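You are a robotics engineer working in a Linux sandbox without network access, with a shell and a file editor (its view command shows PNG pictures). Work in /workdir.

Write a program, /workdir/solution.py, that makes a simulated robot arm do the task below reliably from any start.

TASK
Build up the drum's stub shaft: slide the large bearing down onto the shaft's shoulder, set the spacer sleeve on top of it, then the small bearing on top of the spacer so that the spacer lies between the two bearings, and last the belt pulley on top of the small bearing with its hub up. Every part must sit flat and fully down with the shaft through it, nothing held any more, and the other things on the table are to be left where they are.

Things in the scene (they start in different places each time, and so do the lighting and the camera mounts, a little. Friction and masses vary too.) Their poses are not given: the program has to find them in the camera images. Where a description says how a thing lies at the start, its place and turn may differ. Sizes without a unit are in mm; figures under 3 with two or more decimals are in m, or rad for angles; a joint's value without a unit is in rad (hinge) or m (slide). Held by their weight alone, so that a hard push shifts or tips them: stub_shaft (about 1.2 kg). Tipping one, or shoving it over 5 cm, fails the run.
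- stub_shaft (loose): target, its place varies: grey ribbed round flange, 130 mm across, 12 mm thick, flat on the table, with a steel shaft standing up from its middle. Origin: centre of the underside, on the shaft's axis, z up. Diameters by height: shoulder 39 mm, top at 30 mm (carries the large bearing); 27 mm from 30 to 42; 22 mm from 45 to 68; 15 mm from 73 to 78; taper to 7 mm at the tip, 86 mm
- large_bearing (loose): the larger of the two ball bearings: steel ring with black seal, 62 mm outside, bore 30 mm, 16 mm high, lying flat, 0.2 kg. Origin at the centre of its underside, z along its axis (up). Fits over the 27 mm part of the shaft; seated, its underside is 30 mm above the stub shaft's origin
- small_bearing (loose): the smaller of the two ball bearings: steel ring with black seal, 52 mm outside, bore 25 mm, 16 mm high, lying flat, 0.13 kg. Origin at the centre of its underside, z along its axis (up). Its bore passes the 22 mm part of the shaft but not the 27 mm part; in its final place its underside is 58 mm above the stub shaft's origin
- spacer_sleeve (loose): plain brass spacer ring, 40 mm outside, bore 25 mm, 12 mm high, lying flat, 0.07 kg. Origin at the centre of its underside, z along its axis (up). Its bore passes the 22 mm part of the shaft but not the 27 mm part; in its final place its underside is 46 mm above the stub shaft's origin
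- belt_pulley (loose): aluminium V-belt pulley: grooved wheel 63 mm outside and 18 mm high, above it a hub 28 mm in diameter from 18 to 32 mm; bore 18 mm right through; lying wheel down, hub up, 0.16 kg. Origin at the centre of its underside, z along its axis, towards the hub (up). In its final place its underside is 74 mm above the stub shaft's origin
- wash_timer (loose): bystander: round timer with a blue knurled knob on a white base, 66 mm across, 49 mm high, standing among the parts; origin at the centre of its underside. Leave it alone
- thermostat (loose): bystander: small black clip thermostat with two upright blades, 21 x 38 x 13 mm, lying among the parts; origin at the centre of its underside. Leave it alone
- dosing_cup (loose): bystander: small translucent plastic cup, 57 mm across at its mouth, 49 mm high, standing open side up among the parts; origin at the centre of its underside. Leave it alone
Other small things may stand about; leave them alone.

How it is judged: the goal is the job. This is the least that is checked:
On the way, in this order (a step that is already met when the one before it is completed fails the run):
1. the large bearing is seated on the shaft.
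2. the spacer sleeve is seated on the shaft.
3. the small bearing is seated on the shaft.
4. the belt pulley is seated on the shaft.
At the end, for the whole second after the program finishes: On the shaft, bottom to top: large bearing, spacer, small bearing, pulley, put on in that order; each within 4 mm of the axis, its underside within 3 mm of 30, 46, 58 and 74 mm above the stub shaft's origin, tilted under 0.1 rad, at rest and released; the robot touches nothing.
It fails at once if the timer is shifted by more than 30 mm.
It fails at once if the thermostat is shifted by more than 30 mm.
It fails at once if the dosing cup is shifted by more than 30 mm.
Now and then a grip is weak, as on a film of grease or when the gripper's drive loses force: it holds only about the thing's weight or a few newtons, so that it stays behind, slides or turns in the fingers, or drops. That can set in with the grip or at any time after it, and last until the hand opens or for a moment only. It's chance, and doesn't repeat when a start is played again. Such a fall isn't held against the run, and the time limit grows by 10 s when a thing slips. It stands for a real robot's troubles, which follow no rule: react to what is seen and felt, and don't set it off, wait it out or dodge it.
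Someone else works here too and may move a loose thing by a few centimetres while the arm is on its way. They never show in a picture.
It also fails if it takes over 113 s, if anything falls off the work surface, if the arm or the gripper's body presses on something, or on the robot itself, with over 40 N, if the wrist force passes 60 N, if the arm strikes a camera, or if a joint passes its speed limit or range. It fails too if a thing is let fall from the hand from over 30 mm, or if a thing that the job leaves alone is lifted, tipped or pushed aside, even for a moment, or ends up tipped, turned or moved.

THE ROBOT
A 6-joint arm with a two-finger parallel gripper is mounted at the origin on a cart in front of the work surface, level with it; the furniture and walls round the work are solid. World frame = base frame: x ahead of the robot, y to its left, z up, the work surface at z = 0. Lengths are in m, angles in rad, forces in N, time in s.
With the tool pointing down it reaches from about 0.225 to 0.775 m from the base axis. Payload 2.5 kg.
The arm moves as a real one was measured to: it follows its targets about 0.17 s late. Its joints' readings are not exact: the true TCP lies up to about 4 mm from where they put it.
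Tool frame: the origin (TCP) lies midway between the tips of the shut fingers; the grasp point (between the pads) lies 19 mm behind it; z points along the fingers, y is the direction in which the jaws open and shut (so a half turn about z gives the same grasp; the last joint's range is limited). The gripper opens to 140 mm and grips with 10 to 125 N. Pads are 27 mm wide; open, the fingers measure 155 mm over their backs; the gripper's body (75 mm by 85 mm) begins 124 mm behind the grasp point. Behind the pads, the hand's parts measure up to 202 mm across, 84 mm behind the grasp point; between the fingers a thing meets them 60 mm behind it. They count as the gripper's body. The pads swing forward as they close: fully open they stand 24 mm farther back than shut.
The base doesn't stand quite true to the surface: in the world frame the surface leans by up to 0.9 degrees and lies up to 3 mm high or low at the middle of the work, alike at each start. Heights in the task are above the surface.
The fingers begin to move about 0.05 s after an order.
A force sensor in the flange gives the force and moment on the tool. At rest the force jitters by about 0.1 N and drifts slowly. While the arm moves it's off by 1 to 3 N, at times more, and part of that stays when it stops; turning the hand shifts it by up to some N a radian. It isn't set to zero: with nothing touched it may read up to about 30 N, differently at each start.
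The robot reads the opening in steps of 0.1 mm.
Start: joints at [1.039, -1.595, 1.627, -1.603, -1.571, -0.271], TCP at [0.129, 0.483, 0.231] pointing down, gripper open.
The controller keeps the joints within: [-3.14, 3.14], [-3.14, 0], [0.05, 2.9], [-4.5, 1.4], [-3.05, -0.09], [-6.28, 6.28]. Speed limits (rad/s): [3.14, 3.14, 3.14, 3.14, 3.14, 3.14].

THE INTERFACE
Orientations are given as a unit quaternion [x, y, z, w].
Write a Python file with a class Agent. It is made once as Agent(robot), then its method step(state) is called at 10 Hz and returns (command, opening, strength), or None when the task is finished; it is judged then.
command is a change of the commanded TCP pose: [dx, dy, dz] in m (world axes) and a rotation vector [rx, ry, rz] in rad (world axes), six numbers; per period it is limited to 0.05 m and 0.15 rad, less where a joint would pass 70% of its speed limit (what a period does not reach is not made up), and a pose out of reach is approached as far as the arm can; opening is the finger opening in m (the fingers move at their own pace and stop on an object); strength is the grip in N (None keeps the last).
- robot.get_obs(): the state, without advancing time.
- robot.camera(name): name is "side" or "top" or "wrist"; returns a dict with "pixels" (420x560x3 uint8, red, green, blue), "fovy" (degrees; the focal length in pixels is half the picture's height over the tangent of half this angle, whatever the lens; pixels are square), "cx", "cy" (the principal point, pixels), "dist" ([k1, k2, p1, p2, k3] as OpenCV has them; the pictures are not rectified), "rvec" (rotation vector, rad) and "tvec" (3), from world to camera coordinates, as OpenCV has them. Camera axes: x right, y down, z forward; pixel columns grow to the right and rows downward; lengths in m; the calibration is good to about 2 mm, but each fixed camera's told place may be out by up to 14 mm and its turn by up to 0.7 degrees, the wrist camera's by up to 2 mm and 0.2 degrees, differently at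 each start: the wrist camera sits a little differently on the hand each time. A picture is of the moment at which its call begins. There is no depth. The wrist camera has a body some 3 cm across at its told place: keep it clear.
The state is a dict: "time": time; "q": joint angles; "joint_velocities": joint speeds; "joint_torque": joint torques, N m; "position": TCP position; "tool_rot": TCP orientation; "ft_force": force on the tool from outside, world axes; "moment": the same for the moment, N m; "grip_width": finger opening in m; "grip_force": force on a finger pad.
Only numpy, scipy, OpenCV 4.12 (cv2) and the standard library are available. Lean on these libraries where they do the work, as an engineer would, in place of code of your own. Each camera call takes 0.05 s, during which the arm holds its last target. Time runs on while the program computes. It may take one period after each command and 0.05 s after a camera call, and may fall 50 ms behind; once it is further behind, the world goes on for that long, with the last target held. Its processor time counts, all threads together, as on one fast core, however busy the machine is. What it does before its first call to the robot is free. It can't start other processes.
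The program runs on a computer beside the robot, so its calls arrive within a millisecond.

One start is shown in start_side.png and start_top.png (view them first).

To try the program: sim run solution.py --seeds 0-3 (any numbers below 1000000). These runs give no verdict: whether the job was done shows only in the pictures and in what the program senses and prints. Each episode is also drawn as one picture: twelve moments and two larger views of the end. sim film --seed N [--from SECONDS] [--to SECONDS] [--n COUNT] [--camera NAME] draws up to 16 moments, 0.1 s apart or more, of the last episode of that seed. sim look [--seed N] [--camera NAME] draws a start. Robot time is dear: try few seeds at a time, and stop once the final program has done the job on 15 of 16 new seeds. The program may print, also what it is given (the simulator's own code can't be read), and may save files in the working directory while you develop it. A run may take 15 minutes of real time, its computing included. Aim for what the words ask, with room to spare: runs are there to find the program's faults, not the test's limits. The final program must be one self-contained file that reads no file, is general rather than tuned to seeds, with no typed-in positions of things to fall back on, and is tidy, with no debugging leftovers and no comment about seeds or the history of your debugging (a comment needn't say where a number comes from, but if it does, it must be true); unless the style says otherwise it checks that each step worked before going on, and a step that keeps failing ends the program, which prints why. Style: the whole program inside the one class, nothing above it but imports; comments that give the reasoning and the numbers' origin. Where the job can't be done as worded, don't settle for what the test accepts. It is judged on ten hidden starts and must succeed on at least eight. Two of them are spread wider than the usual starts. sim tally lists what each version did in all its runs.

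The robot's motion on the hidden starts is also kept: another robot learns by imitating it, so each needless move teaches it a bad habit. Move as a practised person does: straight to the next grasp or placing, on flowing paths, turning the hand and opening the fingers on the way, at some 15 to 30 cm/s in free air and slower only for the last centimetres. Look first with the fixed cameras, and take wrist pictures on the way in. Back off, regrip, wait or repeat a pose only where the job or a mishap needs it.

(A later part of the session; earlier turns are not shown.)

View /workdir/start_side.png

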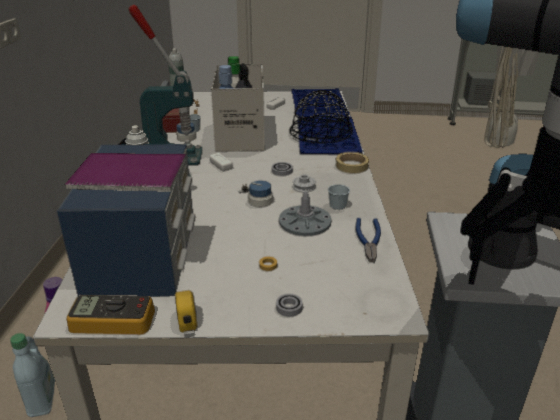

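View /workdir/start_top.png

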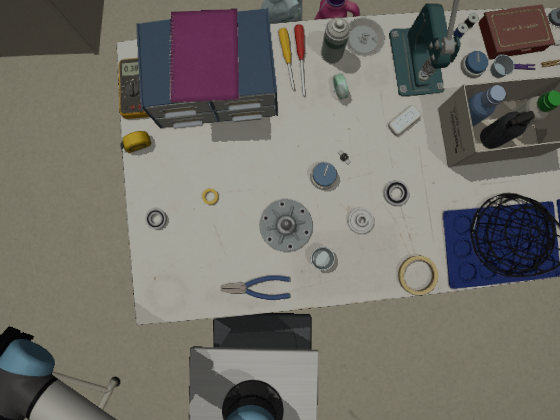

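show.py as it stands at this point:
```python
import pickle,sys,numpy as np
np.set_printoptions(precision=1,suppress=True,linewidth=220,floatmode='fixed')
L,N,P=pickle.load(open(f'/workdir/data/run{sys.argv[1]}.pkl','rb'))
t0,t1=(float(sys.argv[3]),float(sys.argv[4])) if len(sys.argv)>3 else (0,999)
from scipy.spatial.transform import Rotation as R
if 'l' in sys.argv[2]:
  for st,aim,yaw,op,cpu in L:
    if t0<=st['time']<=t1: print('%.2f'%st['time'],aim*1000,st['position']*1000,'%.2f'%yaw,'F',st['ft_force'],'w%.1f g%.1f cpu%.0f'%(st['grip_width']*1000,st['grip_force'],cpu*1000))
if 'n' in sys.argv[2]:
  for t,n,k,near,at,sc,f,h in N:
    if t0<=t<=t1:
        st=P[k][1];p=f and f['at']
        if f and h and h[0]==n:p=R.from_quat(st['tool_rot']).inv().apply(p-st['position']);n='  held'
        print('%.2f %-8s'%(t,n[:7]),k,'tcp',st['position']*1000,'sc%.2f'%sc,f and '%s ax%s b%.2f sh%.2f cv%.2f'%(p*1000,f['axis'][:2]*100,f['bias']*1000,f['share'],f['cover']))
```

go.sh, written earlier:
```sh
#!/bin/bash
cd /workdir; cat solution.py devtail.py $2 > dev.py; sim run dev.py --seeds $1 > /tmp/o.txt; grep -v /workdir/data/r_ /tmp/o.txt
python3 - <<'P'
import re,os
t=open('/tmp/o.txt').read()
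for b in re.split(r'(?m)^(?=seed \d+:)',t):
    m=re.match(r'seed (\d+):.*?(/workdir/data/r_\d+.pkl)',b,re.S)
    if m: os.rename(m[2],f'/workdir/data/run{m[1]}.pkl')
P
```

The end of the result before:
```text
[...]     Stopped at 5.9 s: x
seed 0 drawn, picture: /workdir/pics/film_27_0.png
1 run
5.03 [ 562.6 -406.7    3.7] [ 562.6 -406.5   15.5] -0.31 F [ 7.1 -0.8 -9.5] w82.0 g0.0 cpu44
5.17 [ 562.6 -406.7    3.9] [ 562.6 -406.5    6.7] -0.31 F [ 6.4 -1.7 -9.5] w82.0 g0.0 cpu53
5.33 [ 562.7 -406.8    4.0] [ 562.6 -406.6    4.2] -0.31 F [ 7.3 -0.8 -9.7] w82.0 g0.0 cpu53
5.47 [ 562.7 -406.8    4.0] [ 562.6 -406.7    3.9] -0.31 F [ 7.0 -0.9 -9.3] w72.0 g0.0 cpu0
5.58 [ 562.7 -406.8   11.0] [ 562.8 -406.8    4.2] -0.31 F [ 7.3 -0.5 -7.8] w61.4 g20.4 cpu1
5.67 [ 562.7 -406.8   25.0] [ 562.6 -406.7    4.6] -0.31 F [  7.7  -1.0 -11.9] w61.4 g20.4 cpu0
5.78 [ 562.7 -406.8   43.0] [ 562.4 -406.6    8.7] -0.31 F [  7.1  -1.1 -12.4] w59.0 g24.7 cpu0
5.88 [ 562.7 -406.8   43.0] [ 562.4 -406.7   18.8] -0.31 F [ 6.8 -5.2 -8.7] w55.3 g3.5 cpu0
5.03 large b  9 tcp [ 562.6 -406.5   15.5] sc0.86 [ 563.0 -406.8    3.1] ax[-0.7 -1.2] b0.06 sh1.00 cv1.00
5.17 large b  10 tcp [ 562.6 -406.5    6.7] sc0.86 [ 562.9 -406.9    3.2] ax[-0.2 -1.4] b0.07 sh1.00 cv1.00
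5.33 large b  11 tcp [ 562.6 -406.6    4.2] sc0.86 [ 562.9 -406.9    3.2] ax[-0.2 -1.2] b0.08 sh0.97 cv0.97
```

```bash
cd /workdir; sim film --seed 0 --from 5.4 --to 6.5 --n 12 --camera wrist
```

```text
picture: /workdir/pics/part_0_0.png
```

View /workdir/pics/part_0_0.png

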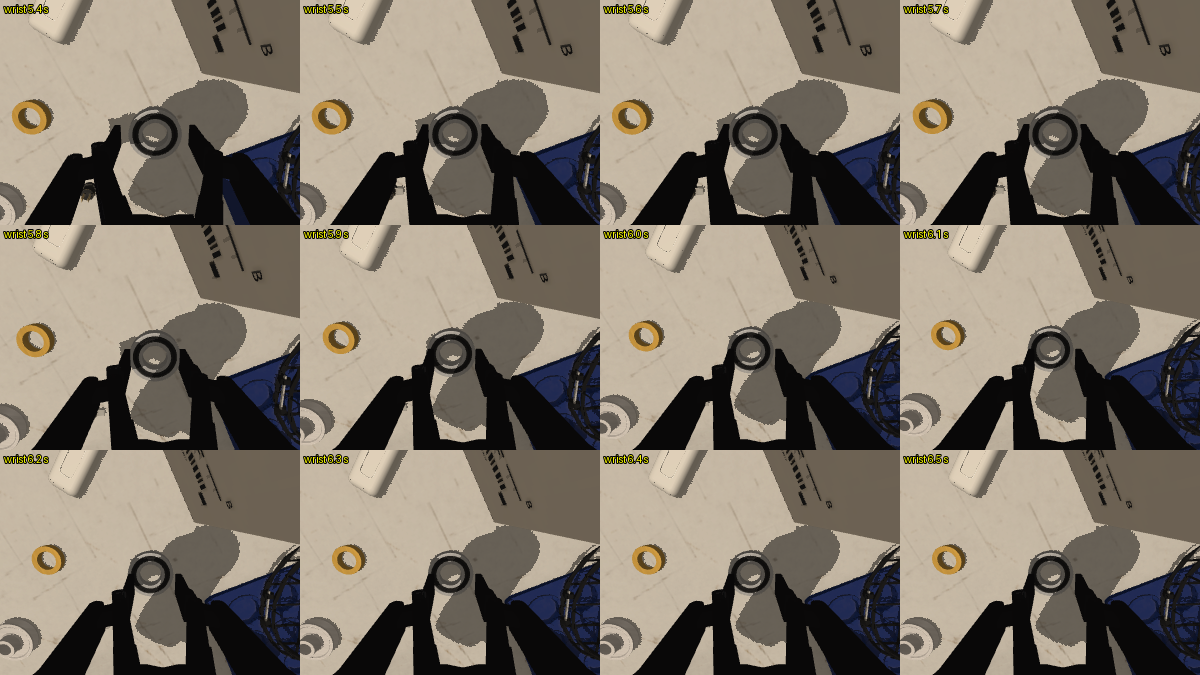

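```bash
cd /workdir; ./go.sh 0-1; python3 show.py 0 nl 5.3 10
```

```text
seed 0: ran (7.11 s, 0.41 s of it while the program computed)
  peaks (forces smoothed over 0.04 s; joint_speed as a share of its limit): {'wrist_N': 4.17, 'joint_speed': 0.27}
  printed:
    0.00 survey
    5.8 s, large bearing: it slipped out of the fingers
    Stopped at 5.8 s: x
seed 1: ran (20.06 s, 0.46 s of it while the program computed)
  peaks (forces smoothed over 0.04 s; joint_speed as a share of its limit): {'wrist_N': 6.99, 'joint_speed': 0.26}
  printed:
    0.00 survey
    9.61 seat large bearing [-2.53106790e-02 -4.35096551e-02  2.73689074e+01]
    16.11 seat spacer [ 1.20473146  0.24045211 46.15185084]
    18.8 s, small bearing: it slipped out of the fingers
    Stopped at 18.8 s: x
seed 0 drawn, picture: /workdir/pics/film_29_0.png
seed 1 drawn, picture: /workdir/pics/film_29_1.png
2 run
5.41 [ 562.6 -406.8    4.0] [ 562.6 -406.7    3.9] -0.31 F [ 6.9 -0.8 -9.2] w72.0 g0.0 cpu0
5.51 [ 562.6 -406.8   11.0] [ 562.8 -406.9    4.2] -0.31 F [ 6.9 -0.4 -7.0] w61.4 g20.4 cpu0
5.61 [ 562.6 -406.8   25.0] [ 562.6 -406.7    4.5] -0.31 F [  6.9  -0.4 -11.8] w61.4 g20.4 cpu0
5.71 [ 562.6 -406.8   43.0] [ 562.4 -406.6    8.7] -0.31 F [  8.0  -1.8 -12.5] w59.0 g24.5 cpu0
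5.81 [ 562.6 -406.8   43.0] [ 562.4 -406.7   18.8] -0.31 F [ 6.7 -3.7 -9.2] w55.4 g3.4 cpu0
```

```bash
cd /workdir; cat > exp1.py <<'E'

_B2=Agent
class Agent(_B2):
    def to(s,z,sink=.1,n=4):
        g=s.aim.copy();g[2]=z
        while abs(s.aim[2]-z)>1e-5: yield s.steer(g,s.yaw,sink=sink)
        for i in range(n): yield s.steer(g,s.yaw)
    def say(s,t): print(t,'aim %.1f z %.2f'%(s.aim[2]*1e3,s.state['position'][2]*1e3),np.round(s.state['ft_force'],1),'w %.1f g %.1f'%(s.state['grip_width']*1e3,s.state['grip_force']))
    def place(s,name):
        s.held=None;s.opening=.075;z0=s.things[name].at[2];print('vision z',z0)
        yield from s.to(s.aim[2]);f0=s.state['ft_force'][2]
        while True:
            yield from s.to(s.aim[2]-.0007,n=3);s.say('touch')
            if s.state['ft_force'][2]-f0>15:break
        zt=s.state['position'][2]
        for dz,grip in((.009,20),(.009,45),(.007,20),(.005,20)):
            s.GRIP=grip;s.opening=.08
            yield from s.to(zt+dz);s.opening=.05
            yield from s.to(zt+dz);s.say('closed %g %g'%(dz,grip))
            yield from s.to(zt+dz+.01);s.say('lifted')
            yield from s.to(zt+dz+.0005);s.opening=.08
            yield from s.to(zt+dz)
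        raise RuntimeError('end')
E
./go.sh 0 exp1.py; python3 show.py 1 nl 3.5 10.2;python3 show.py 1 nl 18 20
```

```text
seed 0: stopped at 11.39 s: the force at the wrist passed 60 N (11.39 s, 0.38 s of it while the program computed)
  peaks (forces smoothed over 0.04 s; joint_speed as a share of its limit): {'wrist_N': 60.53, 'joint_speed': 0.27}
  printed:
    0.00 survey
    vision z 0.00254448216486175
    touch aim 3.4 z 3.41 [ 6.7 -0.7 -9.7] w 75.0 g 0.0
    touch aim 2.7 z 2.71 [ 7.5 -0.9 -9.4] w 75.0 g 0.0
    touch aim 2.0 z 2.01 [ 7.3 -0.6 -9.6] w 75.0 g 0.0
    touch aim 1.3 z 1.30 [ 7.5 -0.6 -9.6] w 75.0 g 0.0
    touch aim 0.6 z 0.61 [ 7.5 -1.  -9.5] w 75.0 g 0.0
    touch aim -0.1 z -0.10 [ 7.5 -0.4 -9.5] w 75.0 g 0.0
    touch aim -0.8 z -0.44 [ 5.8  1.3 -4.9] w 75.0 g 2.2
    touch aim -1.5 z -0.60 [2.7 4.1 2.2] w 75.0 g 5.7
    touch aim -2.2 z -0.75 [0.3 6.9 9.5] w 75.0 g 9.3
    closed 0.009 20 aim 8.2 z 8.48 [ 7.7 -0.9 -7.5] w 61.2 g 20.2
    lifted aim 18.2 z 18.70 [ 7.6 -1.1 -6.9] w 50.1 g 1.9
seed 0 drawn, picture: /workdir/pics/film_30_0.png
1 run
3.56 [ 508.9 -228.5   76.6] [ 474.8 -164.7  112.6] -0.22 F [-5.4 -4.1 -2.3] w82.0 g0.0 cpu46
3.71 [ 516.1 -241.2   55.6] [ 492.3 -197.2   97.3] -0.22 F [-4.1 -4.0 -2.4] w82.0 g0.0 cpu62
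3.86 [ 517.3 -242.9   34.6] [ 505.6 -221.9   80.4] -0.22 F [-4.5 -4.7 -1.5] w82.0 g0.0 cpu56
4.01 [ 517.3 -242.7   16.9] [ 513.8 -236.8   60.3] -0.22 F [-4.6 -4.5 -2.3] w82.0 g0.0 cpu43
4.16 [ 517.3 -242.6    5.6] [ 516.6 -241.8   39.6] -0.22 F [-3.9 -4.9 -1.2] w82.0 g0.0 cpu47
4.31 [ 517.3 -242.6    1.3] [ 517.2 -242.6   21.6] -0.22 F [-3.4 -5.0 -2.4] w82.0 g0.0 cpu61
4.46 [ 517.3 -242.7    1.5] [ 517.2 -242.6    9.1] -0.22 F [-4.2 -5.4 -2.0] w82.0 g0.0 cpu61
4.61 [ 517.3 -242.8    1.7] [ 517.2 -242.6    3.1] -0.22 F [-4.2 -4.8 -2.2] w82.0 g0.0 cpu58
4.76 [ 517.3 -242.8    1.7] [ 517.2 -242.7    1.8] -0.22 F [-3.9 -4.9 -2.1] w72.0 g0.0 cpu0
4.86 [ 517.3 -242.8    8.7] [ 517.5 -242.8    2.0] -0.22 F [-4.5 -4.0  2.2] w59.4 g20.8 cpu0
4.96 [ 517.3 -242.8   22.7] [ 517.3 -242.7    2.3] -0.22 F [-4.7 -5.2 -4.7] w59.4 g20.4 cpu0
5.06 [ 517.3 -242.8   40.7] [ 517.0 -242.5    6.4] -0.22 F [-4.7 -4.6 -5.2] w59.4 g20.4 cpu0
5.16 [ 517.3 -242.8   58.7] [ 517.1 -242.6   16.5] -0.22 F [-4.3 -5.4 -5.0] w59.4 g20.4 cpu0
5.26 [ 516.1 -235.8   76.7] [ 517.3 -242.7   31.4] -0.20 F [-4.3 -4.0 -6.2] w59.4 g20.4 cpu0
5.36 [ 513.8 -222.0   93.5] [ 517.3 -242.3   48.5] -0.16 F [-4.0 -6.6 -4.8] w59.4 g20.4 cpu0
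5.46 [ 510.3 -201.3  105.4] [ 516.6 -238.0   66.2] -0.13 F [-3.7 -6.0 -4.8] w59.4 g20.4 cpu0
5.56 [ 505.9 -174.7  112.4] [ 515.0 -227.7   83.1] -0.10 F [-2.5 -6.6 -3.5] w59.4 g20.4 cpu0
5.66 [ 501.4 -148.1  113.9] [ 512.3 -210.7   97.0] -0.07 F [-3.5 -6.2 -3.8] w59.4 g20.4 cpu0
5.76 [ 496.9 -121.5  113.9] [ 508.7 -188.0  106.7] -0.04 F [-4.0 -5.5 -4.0] w59.4 g20.4 cpu0
5.86 [492.4 -94.8 113.9] [ 504.5 -162.6  111.4] -0.01 F [-3.5 -6.2 -3.8] w59.4 g20.4 cpu0
5.96 [487.9 -68.2 113.9] [ 500.1 -136.2  113.1] 0.02 F [-4.7 -6.0 -5.0] w59.4 g20.4 cpu0
6.06 [483.5 -41.6 113.9] [ 495.6 -109.7  113.6] 0.05 F [-2.8 -6.3 -3.5] w59.4 g20.4 cpu0
6.16 [479.0 -15.0 113.9] [491.1 -83.1 113.8] 0.08 F [-2.8 -5.4 -5.0] w59.4 g20.4 cpu0
6.26 [474.5  11.7 113.9] [486.7 -56.5 113.8] 0.11 F [-3.4 -4.8 -3.7] w59.4 g20.4 cpu0
6.36 [470.0  38.3 113.9] [482.2 -29.9 113.8] 0.14 F [-3.3 -5.2 -4.7] w59.4 g20.4 cpu1
6.46 [465.0  78.5 113.9] [477.7  -3.3 113.8] 0.17 F [-3.1 -6.3 -5.2] w59.4 g20.4 cpu73
6.61 [460.9 110.9 113.9] [471.9  31.8 113.8] 0.17 F [-3.4 -7.9 -5.2] w59.4 g20.4 cpu72
6.76 [458.0 132.4 113.5] [466.8  69.1 113.7] 0.17 F [-2.8 -7.5 -3.5] w59.4 g20.4 cpu93
6.91 [456.6 142.5 101.5] [462.4 102.2 113.7] 0.17 F [-3.7 -6.5 -4.8] w59.4 g20.4 cpu74
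7.06 [456.4 142.4  89.5] [459.2 125.9 112.5] 0.17 F [-2.8 -6.2 -3.5] w59.4 g20.4 cpu90
7.21 [456.2 142.4  77.5] [457.2 138.6 103.5] 0.17 F [-3.7 -5.8 -3.5] w59.4 g20.4 cpu74
7.36 [456.2 142.3  65.5] [456.5 141.8  92.0] 0.17 F [-4.0 -6.2 -2.7] w59.4 g20.4 cpu90
7.51 [456.2 142.3  55.1] [456.3 142.3  80.0] 0.17 F [-3.5 -6.2 -2.6] w59.4 g20.4 cpu81
7.66 [456.2 142.2  47.8] [456.2 142.3  68.2] 0.17 F [-3.6 -6.5 -3.2] w59.4 g20.4 cpu74
7.81 [456.3 142.1  42.7] [456.1 142.3  57.6] 0.17 F [-2.9 -5.4 -3.3] w59.4 g20.4 cpu73
7.96 [456.3 142.0  39.1] [456.1 142.2  49.7] 0.17 F [-2.4 -6.1 -3.7] w59.4 g20.4 cpu77
8.11 [456.4 142.0  36.6] [456.1 142.2  44.0] 0.17 F [-2.9 -5.7 -3.6] w59.4 g20.4 cpu77
8.26 [456.4 141.9  34.8] [456.1 142.1  39.9] 0.17 F [-3.4 -5.8 -3.8] w59.4 g20.4 cpu78
8.41 [456.4 141.9  34.0] [456.2 142.0  37.2] 0.17 F [-3.1 -5.5 -3.7] w59.4 g20.4 cpu0
8.51 [456.4 141.9  33.2] [456.2 142.0  35.7] 0.17 F [-3.2 -6.0 -3.5] w59.4 g20.4 cpu1
8.61 [456.4 141.9  32.4] [456.2 141.9  34.5] 0.17 F [-3.3 -5.4 -3.7] w59.4 g20.4 cpu0
8.71 [456.4 141.9  31.6] [456.2 141.9  33.6] 0.17 F [-3.3 -6.0 -3.8] w59.4 g20.4 cpu0
8.81 [456.4 141.9  30.8] [456.2 141.9  32.8] 0.17 F [-3.1 -5.2 -3.6] w59.4 g20.4 cpu0
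8.91 [456.4 141.9  30.0] [456.2 141.9  32.0] 0.17 F [-3.6 -5.9 -3.8] w59.4 g20.4 cpu0
9.01 [456.4 141.9  29.2] [456.2 141.9  31.1] 0.17 F [-3.5 -5.7 -4.0] w59.4 g20.4 cpu0
9.11 [456.4 141.9  28.4] [456.2 141.9  30.3] 0.17 F [-3.0 -6.4 -3.8] w59.4 g20.4 cpu1
9.21 [456.4 141.9  27.8] [456.2 141.9  29.6] 0.17 F [-3.3 -6.1 -3.3] w59.4 g20.4 cpu0
9.31 [456.4 141.9  27.8] [456.2 141.9  28.8] 0.17 F [-3.1 -5.3 -3.8] w59.4 g20.4 cpu0
9.41 [456.3 141.9  28.2] [456.3 141.9  28.2] 0.17 F [-4.4 -5.3  2.2] w59.4 g20.8 cpu0
9.51 [456.3 141.9  35.6] [456.4 141.9  28.0] 0.17 F [-3.2 -5.8 -2.0] w69.3 g0.0 cpu0
9.61 [456.3 141.9  62.4] [456.2 141.9  28.6] 0.17 F [-3.3 -5.5 -2.3] w82.0 g0.0 cpu29
9.76 [456.3 141.9  80.4] [456.0 141.9  35.7] 0.17 F [-3.4 -5.9 -4.3] w82.0 g0.0 cpu0
9.86 [456.3 141.9  95.7] [456.4 141.9  51.1] 0.17 F [-2.7 -6.2 -3.3] w82.0 g0.0 cpu0
9.96 [455.6 135.0 106.0] [456.8 142.0  69.5] 0.14 F [-3.3 -6.2 -3.2] w82.0 g0.0 cpu0
10.06 [454.1 121.1 111.5] [456.8 141.4  85.8] 0.10 F [-2.2 -4.5 -2.1] w72.0 g0.0 cpu0
10.16 [451.9 100.2 111.8] [456.2 136.9  98.5] 0.07 F [-3.1 -5.4 -1.5] w60.1 g0.0 cpu0
3.56 large b  4 tcp [ 474.8 -164.7  112.6] sc0.89 [ 517.3 -243.2   -1.0] ax[-0.1  0.1] b0.33 sh1.00 cv1.00
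3.71 large b  5 tcp [ 492.3 -197.2   97.3] sc0.89 [ 517.5 -242.8   -0.6] ax[-0.3  0.4] b0.30 sh1.00 cv1.00
3.86 large b  6 tcp [ 505.6 -221.9   80.4] sc0.88 [ 517.5 -242.6   -0.0] ax[-0.3  0.4] b0.27 sh1.00 cv1.00
4.01 large b  7 tcp [ 513.8 -236.8   60.3] sc0.88 [ 517.5 -242.5    0.2] ax[-0.4  0.2] b0.25 sh1.00 cv1.00
4.16 large b  8 tcp [ 516.6 -241.8   39.6] sc0.87 [ 517.4 -242.6    0.1] ax[-0.8  0.5] b0.24 sh0.97 cv0.97
4.31 large b  9 tcp [ 517.2 -242.6   21.6] sc0.88 [ 517.5 -242.7    0.6] ax[-0.9  0.2] b0.25 sh0.99 cv0.99
4.46 large b  10 tcp [ 517.2 -242.6    9.1] sc0.88 [ 517.5 -242.8    0.6] ax[-0.9  0.3] b0.22 sh0.98 cv0.98
4.61 large b  11 tcp [ 517.2 -242.6    3.1] sc0.88 [ 517.5 -242.8    0.8] ax[-1.0  0.2] b0.21 sh0.97 cv0.97
6.46   held   12 tcp [477.7  -3.3 113.8] sc0.87 [ 0.4 -1.4  0.9] ax[-2.0  0.3] b0.21 sh1.00 cv0.93
6.46 shaft    12 tcp [477.7  -3.3 113.8] sc0.96 [457.1 144.4   0.4] ax[-0.1  0.1] b1.10 sh1.00 cv0.50
6.61   held   13 tcp [471.9  31.8 113.8] sc0.88 [ 0.4 -1.4  0.8] ax[-1.9 -0.0] b0.21 sh0.97 cv0.90
6.61 shaft    13 tcp [471.9  31.8 113.8] sc0.97 [456.9 144.2   0.4] ax[-0.1  0.2] b1.14 sh1.00 cv0.50
6.76   held   14 tcp [466.8  69.1 113.7] sc0.88 [ 0.4 -1.5  0.9] ax[-1.8 -0.6] b0.22 sh0.99 cv0.92
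6.76 shaft    14 tcp [466.8  69.1 113.7] sc0.99 [456.6 144.0   0.1] ax[0.0 0.2] b1.17 sh1.00 cv0.50
6.91   held   15 tcp [462.4 102.2 113.7] sc0.90 [ 0.3 -1.4  0.8] ax[-1.6 -0.4] b0.22 sh0.99 cv0.92
6.91 shaft    15 tcp [462.4 102.2 113.7] sc0.99 [456.5 143.9   0.1] ax[0.0 0.0] b1.19 sh1.00 cv0.50
7.06   held   16 tcp [459.2 125.9 112.5] sc0.94 [ 0.5 -1.5  0.9] ax[-2.2 -0.6] b0.21 sh0.98 cv0.91
7.06 shaft    16 tcp [459.2 125.9 112.5] sc0.99 [456.3 143.8  -0.1] ax[0.0 0.2] b1.19 sh1.00 cv0.50
7.21   held   17 tcp [457.2 138.6 103.5] sc0.94 [ 0.4 -1.4  0.9] ax[-1.9 -0.4] b0.21 sh0.99 cv0.92
7.21 shaft    17 tcp [457.2 138.6 103.5] sc0.98 [456.1 143.7  -0.5] ax[-0.1  0.2] b1.19 sh1.00 cv0.50
7.36   held   18 tcp [456.5 141.8  92.0] sc0.96 [ 0.3 -1.4  0.9] ax[-1.6 -0.2] b0.19 sh0.99 cv0.92
7.36 shaft    18 tcp [456.5 141.8  92.0] sc0.98 [456.1 143.7  -0.6] ax[-0.0  0.2] b1.24 sh1.00 cv0.50
7.51   held   19 tcp [456.3 142.3  80.0] sc0.96 [ 0.4 -1.4  0.8] ax[-2.0 -0.3] b0.21 sh0.96 cv0.90
7.51 shaft    19 tcp [456.3 142.3  80.0] sc0.98 [456.3 143.6  -0.0] ax[-0.0 -0.0] b1.22 sh1.00 cv0.50
7.66   held   20 tcp [456.2 142.3  68.2] sc0.95 [ 0.3 -1.4  1.0] ax[-1.7 -0.2] b0.21 sh1.00 cv0.93
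7.66 shaft    20 tcp [456.2 142.3  68.2] sc0.98 [456.3 143.6  -0.5] ax[0.0 0.2] b1.26 sh1.00 cv0.50
7.81   held   21 tcp [456.1 142.3  57.6] sc0.94 [ 0.4 -1.4  0.9] ax[-1.8 -0.0] b0.21 sh1.00 cv0.93
7.81 shaft    21 tcp [456.1 142.3  57.6] sc0.98 [456.3 143.5  -0.5] ax[-0.1  0.2] b1.27 sh0.92 cv0.46
7.96   held   22 tcp [456.1 142.2  49.7] sc0.93 [ 0.4 -1.4  0.9] ax[-1.9 -0.7] b0.20 sh0.97 cv0.90
7.96 shaft    22 tcp [456.1 142.2  49.7] sc0.98 [456.4 143.4  -0.2] ax[0.0 0.1] b1.28 sh0.72 cv0.36
8.11   held   23 tcp [456.1 142.2  44.0] sc0.91 [ 0.2 -1.4  1.1] ax[-1.4 -0.4] b0.21 sh0.99 cv0.92
8.11 shaft    23 tcp [456.1 142.2  44.0] sc0.99 [456.5 143.4  -0.0] ax[-0.0  0.2] b1.25 sh0.67 cv0.33
8.26   held   24 tcp [456.1 142.1  39.9] sc0.88 [ 0.3 -1.4  0.9] ax[-1.6 -0.4] b0.20 sh1.00 cv0.93
8.26 shaft    24 tcp [456.1 142.1  39.9] sc0.99 [456.5 143.3  -0.2] ax[0.0 0.1] b1.24 sh0.58 cv0.29
9.61 large b  25 tcp [456.2 141.9  28.6] sc0.83 [456.4 143.3  27.2] ax[-1.0 -0.0] b0.21 sh0.92 cv0.92
18.11 [437.3 275.7   3.1] [437.1 275.8   3.7] 0.28 F [-2.6 -5.8 -2.1] w72.0 g0.0 cpu49
18.26 [437.3 275.7   3.1] [437.2 275.8   3.3] 0.28 F [-2.4 -6.3 -2.1] w62.0 g0.0 cpu0
18.36 [437.3 275.7  10.1] [437.4 275.8   3.4] 0.28 F [-4.3 -6.3  2.5] w49.4 g20.3 cpu0
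18.46 [437.3 275.7  24.1] [437.2 275.7   3.8] 0.28 F [-3.5 -7.0 -3.9] w49.3 g20.0 cpu0
18.56 [437.3 275.7  42.1] [437.0 275.6   8.0] 0.28 F [-3.1 -6.6 -5.5] w49.3 g20.0 cpu0
18.66 [437.3 275.7  60.1] [437.1 275.6  18.1] 0.28 F [-2.2 -6.4 -5.1] w48.7 g19.9 cpu0
18.76 [437.3 275.7  60.1] [437.4 275.7  33.1] 0.28 F [-2.4 -6.1 -2.7] w40.0 g0.0 cpu0
18.11 small b  61 tcp [437.1 275.8   3.7] sc0.88 [437.3 275.6   0.1] ax[-0.7  0.1] b0.37 sh0.99 cv0.99
```

```bash
cd /workdir; cat > exp1.py <<'E'

_B2=Agent
class Agent(_B2):
    def to(s,z,sink=.1,n=4,t=None):
        g=s.aim.copy();g[2]=z
        while abs(s.aim[2]-z)>1e-5:
            yield s.steer(g,s.yaw,sink=sink)
            if t:s.say(t)
        for i in range(n):
            yield s.steer(g,s.yaw)
            if t:s.say(t)
    def say(s,t): print(t,'aim %.1f z %.2f'%(s.aim[2]*1e3,s.state['position'][2]*1e3),np.round(s.state['ft_force'],1),'w %.1f g %.1f'%(s.state['grip_width']*1e3,s.state['grip_force']))
    def place(s,name):
        s.held=None;s.opening=.08
        for z,grip in((.004,20),(.004,45),(.004,80),(.007,45),(.007,80),(.007,20)):
            s.GRIP=grip;s.opening=.08
            yield from s.to(z,n=2);s.opening=0.0 if grip!=20 else .05
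            yield from s.to(z);s.say('closed %g %g'%(z,grip))
            yield from s.to(z+.005,n=3,t='   up')
            v=s.look('wrist');f=s.find(v,name,s.things[name].at,.01,tilt_sd=.1);print('  part',f and (np.round(f.at*1e3,1),np.round(f.axis,3)))
            s.opening=.08
            yield from s.to(z+.005,n=2)
        raise RuntimeError('end')
E
./go.sh 0 exp1.py
```

```text
seed 0: ran (16.0 s, 0.5 s of it while the program computed)
  peaks (forces smoothed over 0.04 s; joint_speed as a share of its limit): {'wrist_N': 12.64, 'joint_speed': 0.27}
  printed:
    0.00 survey
    closed 0.004 20 aim 4.0 z 4.27 [ 7.  -0.4 -7. ] w 61.4 g 20.5
       up aim 9.0 z 4.47 [  7.1  -1.  -12.2] w 61.4 g 20.4
       up aim 9.0 z 6.52 [  6.9  -0.7 -11.4] w 61.4 g 20.4
       up aim 9.0 z 8.08 [  7.1  -1.  -11.5] w 61.4 g 20.4
       up aim 9.0 z 8.57 [  7.2  -0.4 -11.8] w 61.4 g 20.4
       up aim 9.0 z 8.71 [  7.   -0.3 -11.6] w 61.4 g 20.4
      part (array([ 562.8, -406.8,    7.3]), array([ 0.001, -0.026,  1.   ]))
    closed 0.004 45 aim 4.0 z 4.59 [ 7.2 -0.6 -4.9] w 59.8 g 45.5
       up aim 9.0 z 4.76 [  7.9  -0.8 -11.6] w 59.7 g 45.4
       up aim 9.0 z 6.55 [  7.8  -0.1 -11.9] w 59.7 g 45.4
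       up aim 9.0 z 8.08 [  7.5  -0.3 -11.5] w 59.7 g 45.4
       up aim 9.0 z 8.57 [  7.4  -1.  -11.3] w 59.7 g 45.4
       up aim 9.0 z 8.71 [  7.1  -1.  -11.1] w 59.7 g 45.4
      part (array([ 562.5, -406.8,    7.2]), array([-0.008, -0.018,  1.   ]))
    closed 0.004 80 aim 4.0 z 4.94 [ 6.3 -0.1 -0.5] w 57.8 g 80.0
       up aim 9.0 z 5.12 [ 7.5 -1.3 -9.8] w 57.6 g 80.2
       up aim 9.0 z 6.59 [  7.4  -1.3 -10.9] w 57.6 g 80.4
       up aim 9.0 z 8.09 [  7.1  -1.5 -11.4] w 57.6 g 80.4
       up aim 9.0 z 8.57 [  7.2  -1.2 -11.9] w 57.6 g 80.4
       up aim 9.0 z 8.71 [  7.1  -1.2 -11.7] w 57.6 g 80.4
      part (array([ 561.9, -406.5,    6.7]), array([-0.006, -0.023,  1.   ]))
    closed 0.007 45 aim 7.0 z 7.61 [ 7.  -0.2 -3.7] w 59.5 g 45.3
       up aim 12.0 z 7.79 [  7.9  -1.1 -11.4] w 59.5 g 45.4
       up aim 12.0 z 9.55 [  7.9  -0.8 -11.6] w 59.4 g 45.4
       up aim 12.0 z 11.08 [  6.9  -1.  -12.4] w 59.4 g 45.4
       up aim 12.0 z 11.57 [  6.9  -1.2 -12.4] w 59.4 g 45.4
       up aim 12.0 z 11.71 [  6.7  -1.  -12.5] w 59.4 g 45.4
      part (array([ 561.6, -406.4,    6.8]), array([ 0.   , -0.025,  1.   ]))
    closed 0.007 80 aim 7.0 z 7.98 [ 5.6  0.5 -0.4] w 57.3 g 79.6
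       up aim 12.0 z 8.17 [ 8.3 -1.2 -9.7] w 57.2 g 80.1
       up aim 12.0 z 9.59 [  8.   -0.4 -11.6] w 57.2 g 80.3
       up aim 12.0 z 11.09 [  7.6  -0.6 -12. ] w 57.2 g 80.4
       up aim 12.0 z 11.57 [  7.6  -0.1 -11.8] w 57.2 g 80.4
       up aim 12.0 z 11.71 [  7.7  -0.2 -11.7] w 57.2 g 80.4
      part (array([ 561.1, -406.2,    6.5]), array([ 0.001, -0.026,  1.   ]))
    closed 0.007 20 aim 7.0 z 7.33 [ 6.3 -0.4 -6.4] w 61.3 g 20.2
       up aim 12.0 z 7.53 [  6.7  -0.4 -12. ] w 61.3 g 20.4
       up aim 12.0 z 9.52 [  6.9   0.  -11.5] w 61.3 g 20.4
       up aim 12.0 z 11.08 [  7.   -0.7 -11.3] w 61.3 g 20.4
       up aim 12.0 z 11.57 [  7.   -1.  -11.6] w 61.3 g 20.4
       up aim 12.0 z 11.71 [  6.8  -1.1 -11.7] w 61.3 g 20.4
      part (array([ 561.1, -406.2,    7.3]), array([-0.003, -0.026,  1.   ]))
    Stopped at 14.7 s: end
seed 0 drawn, picture: /workdir/pics/film_31_0.png
1 run
```

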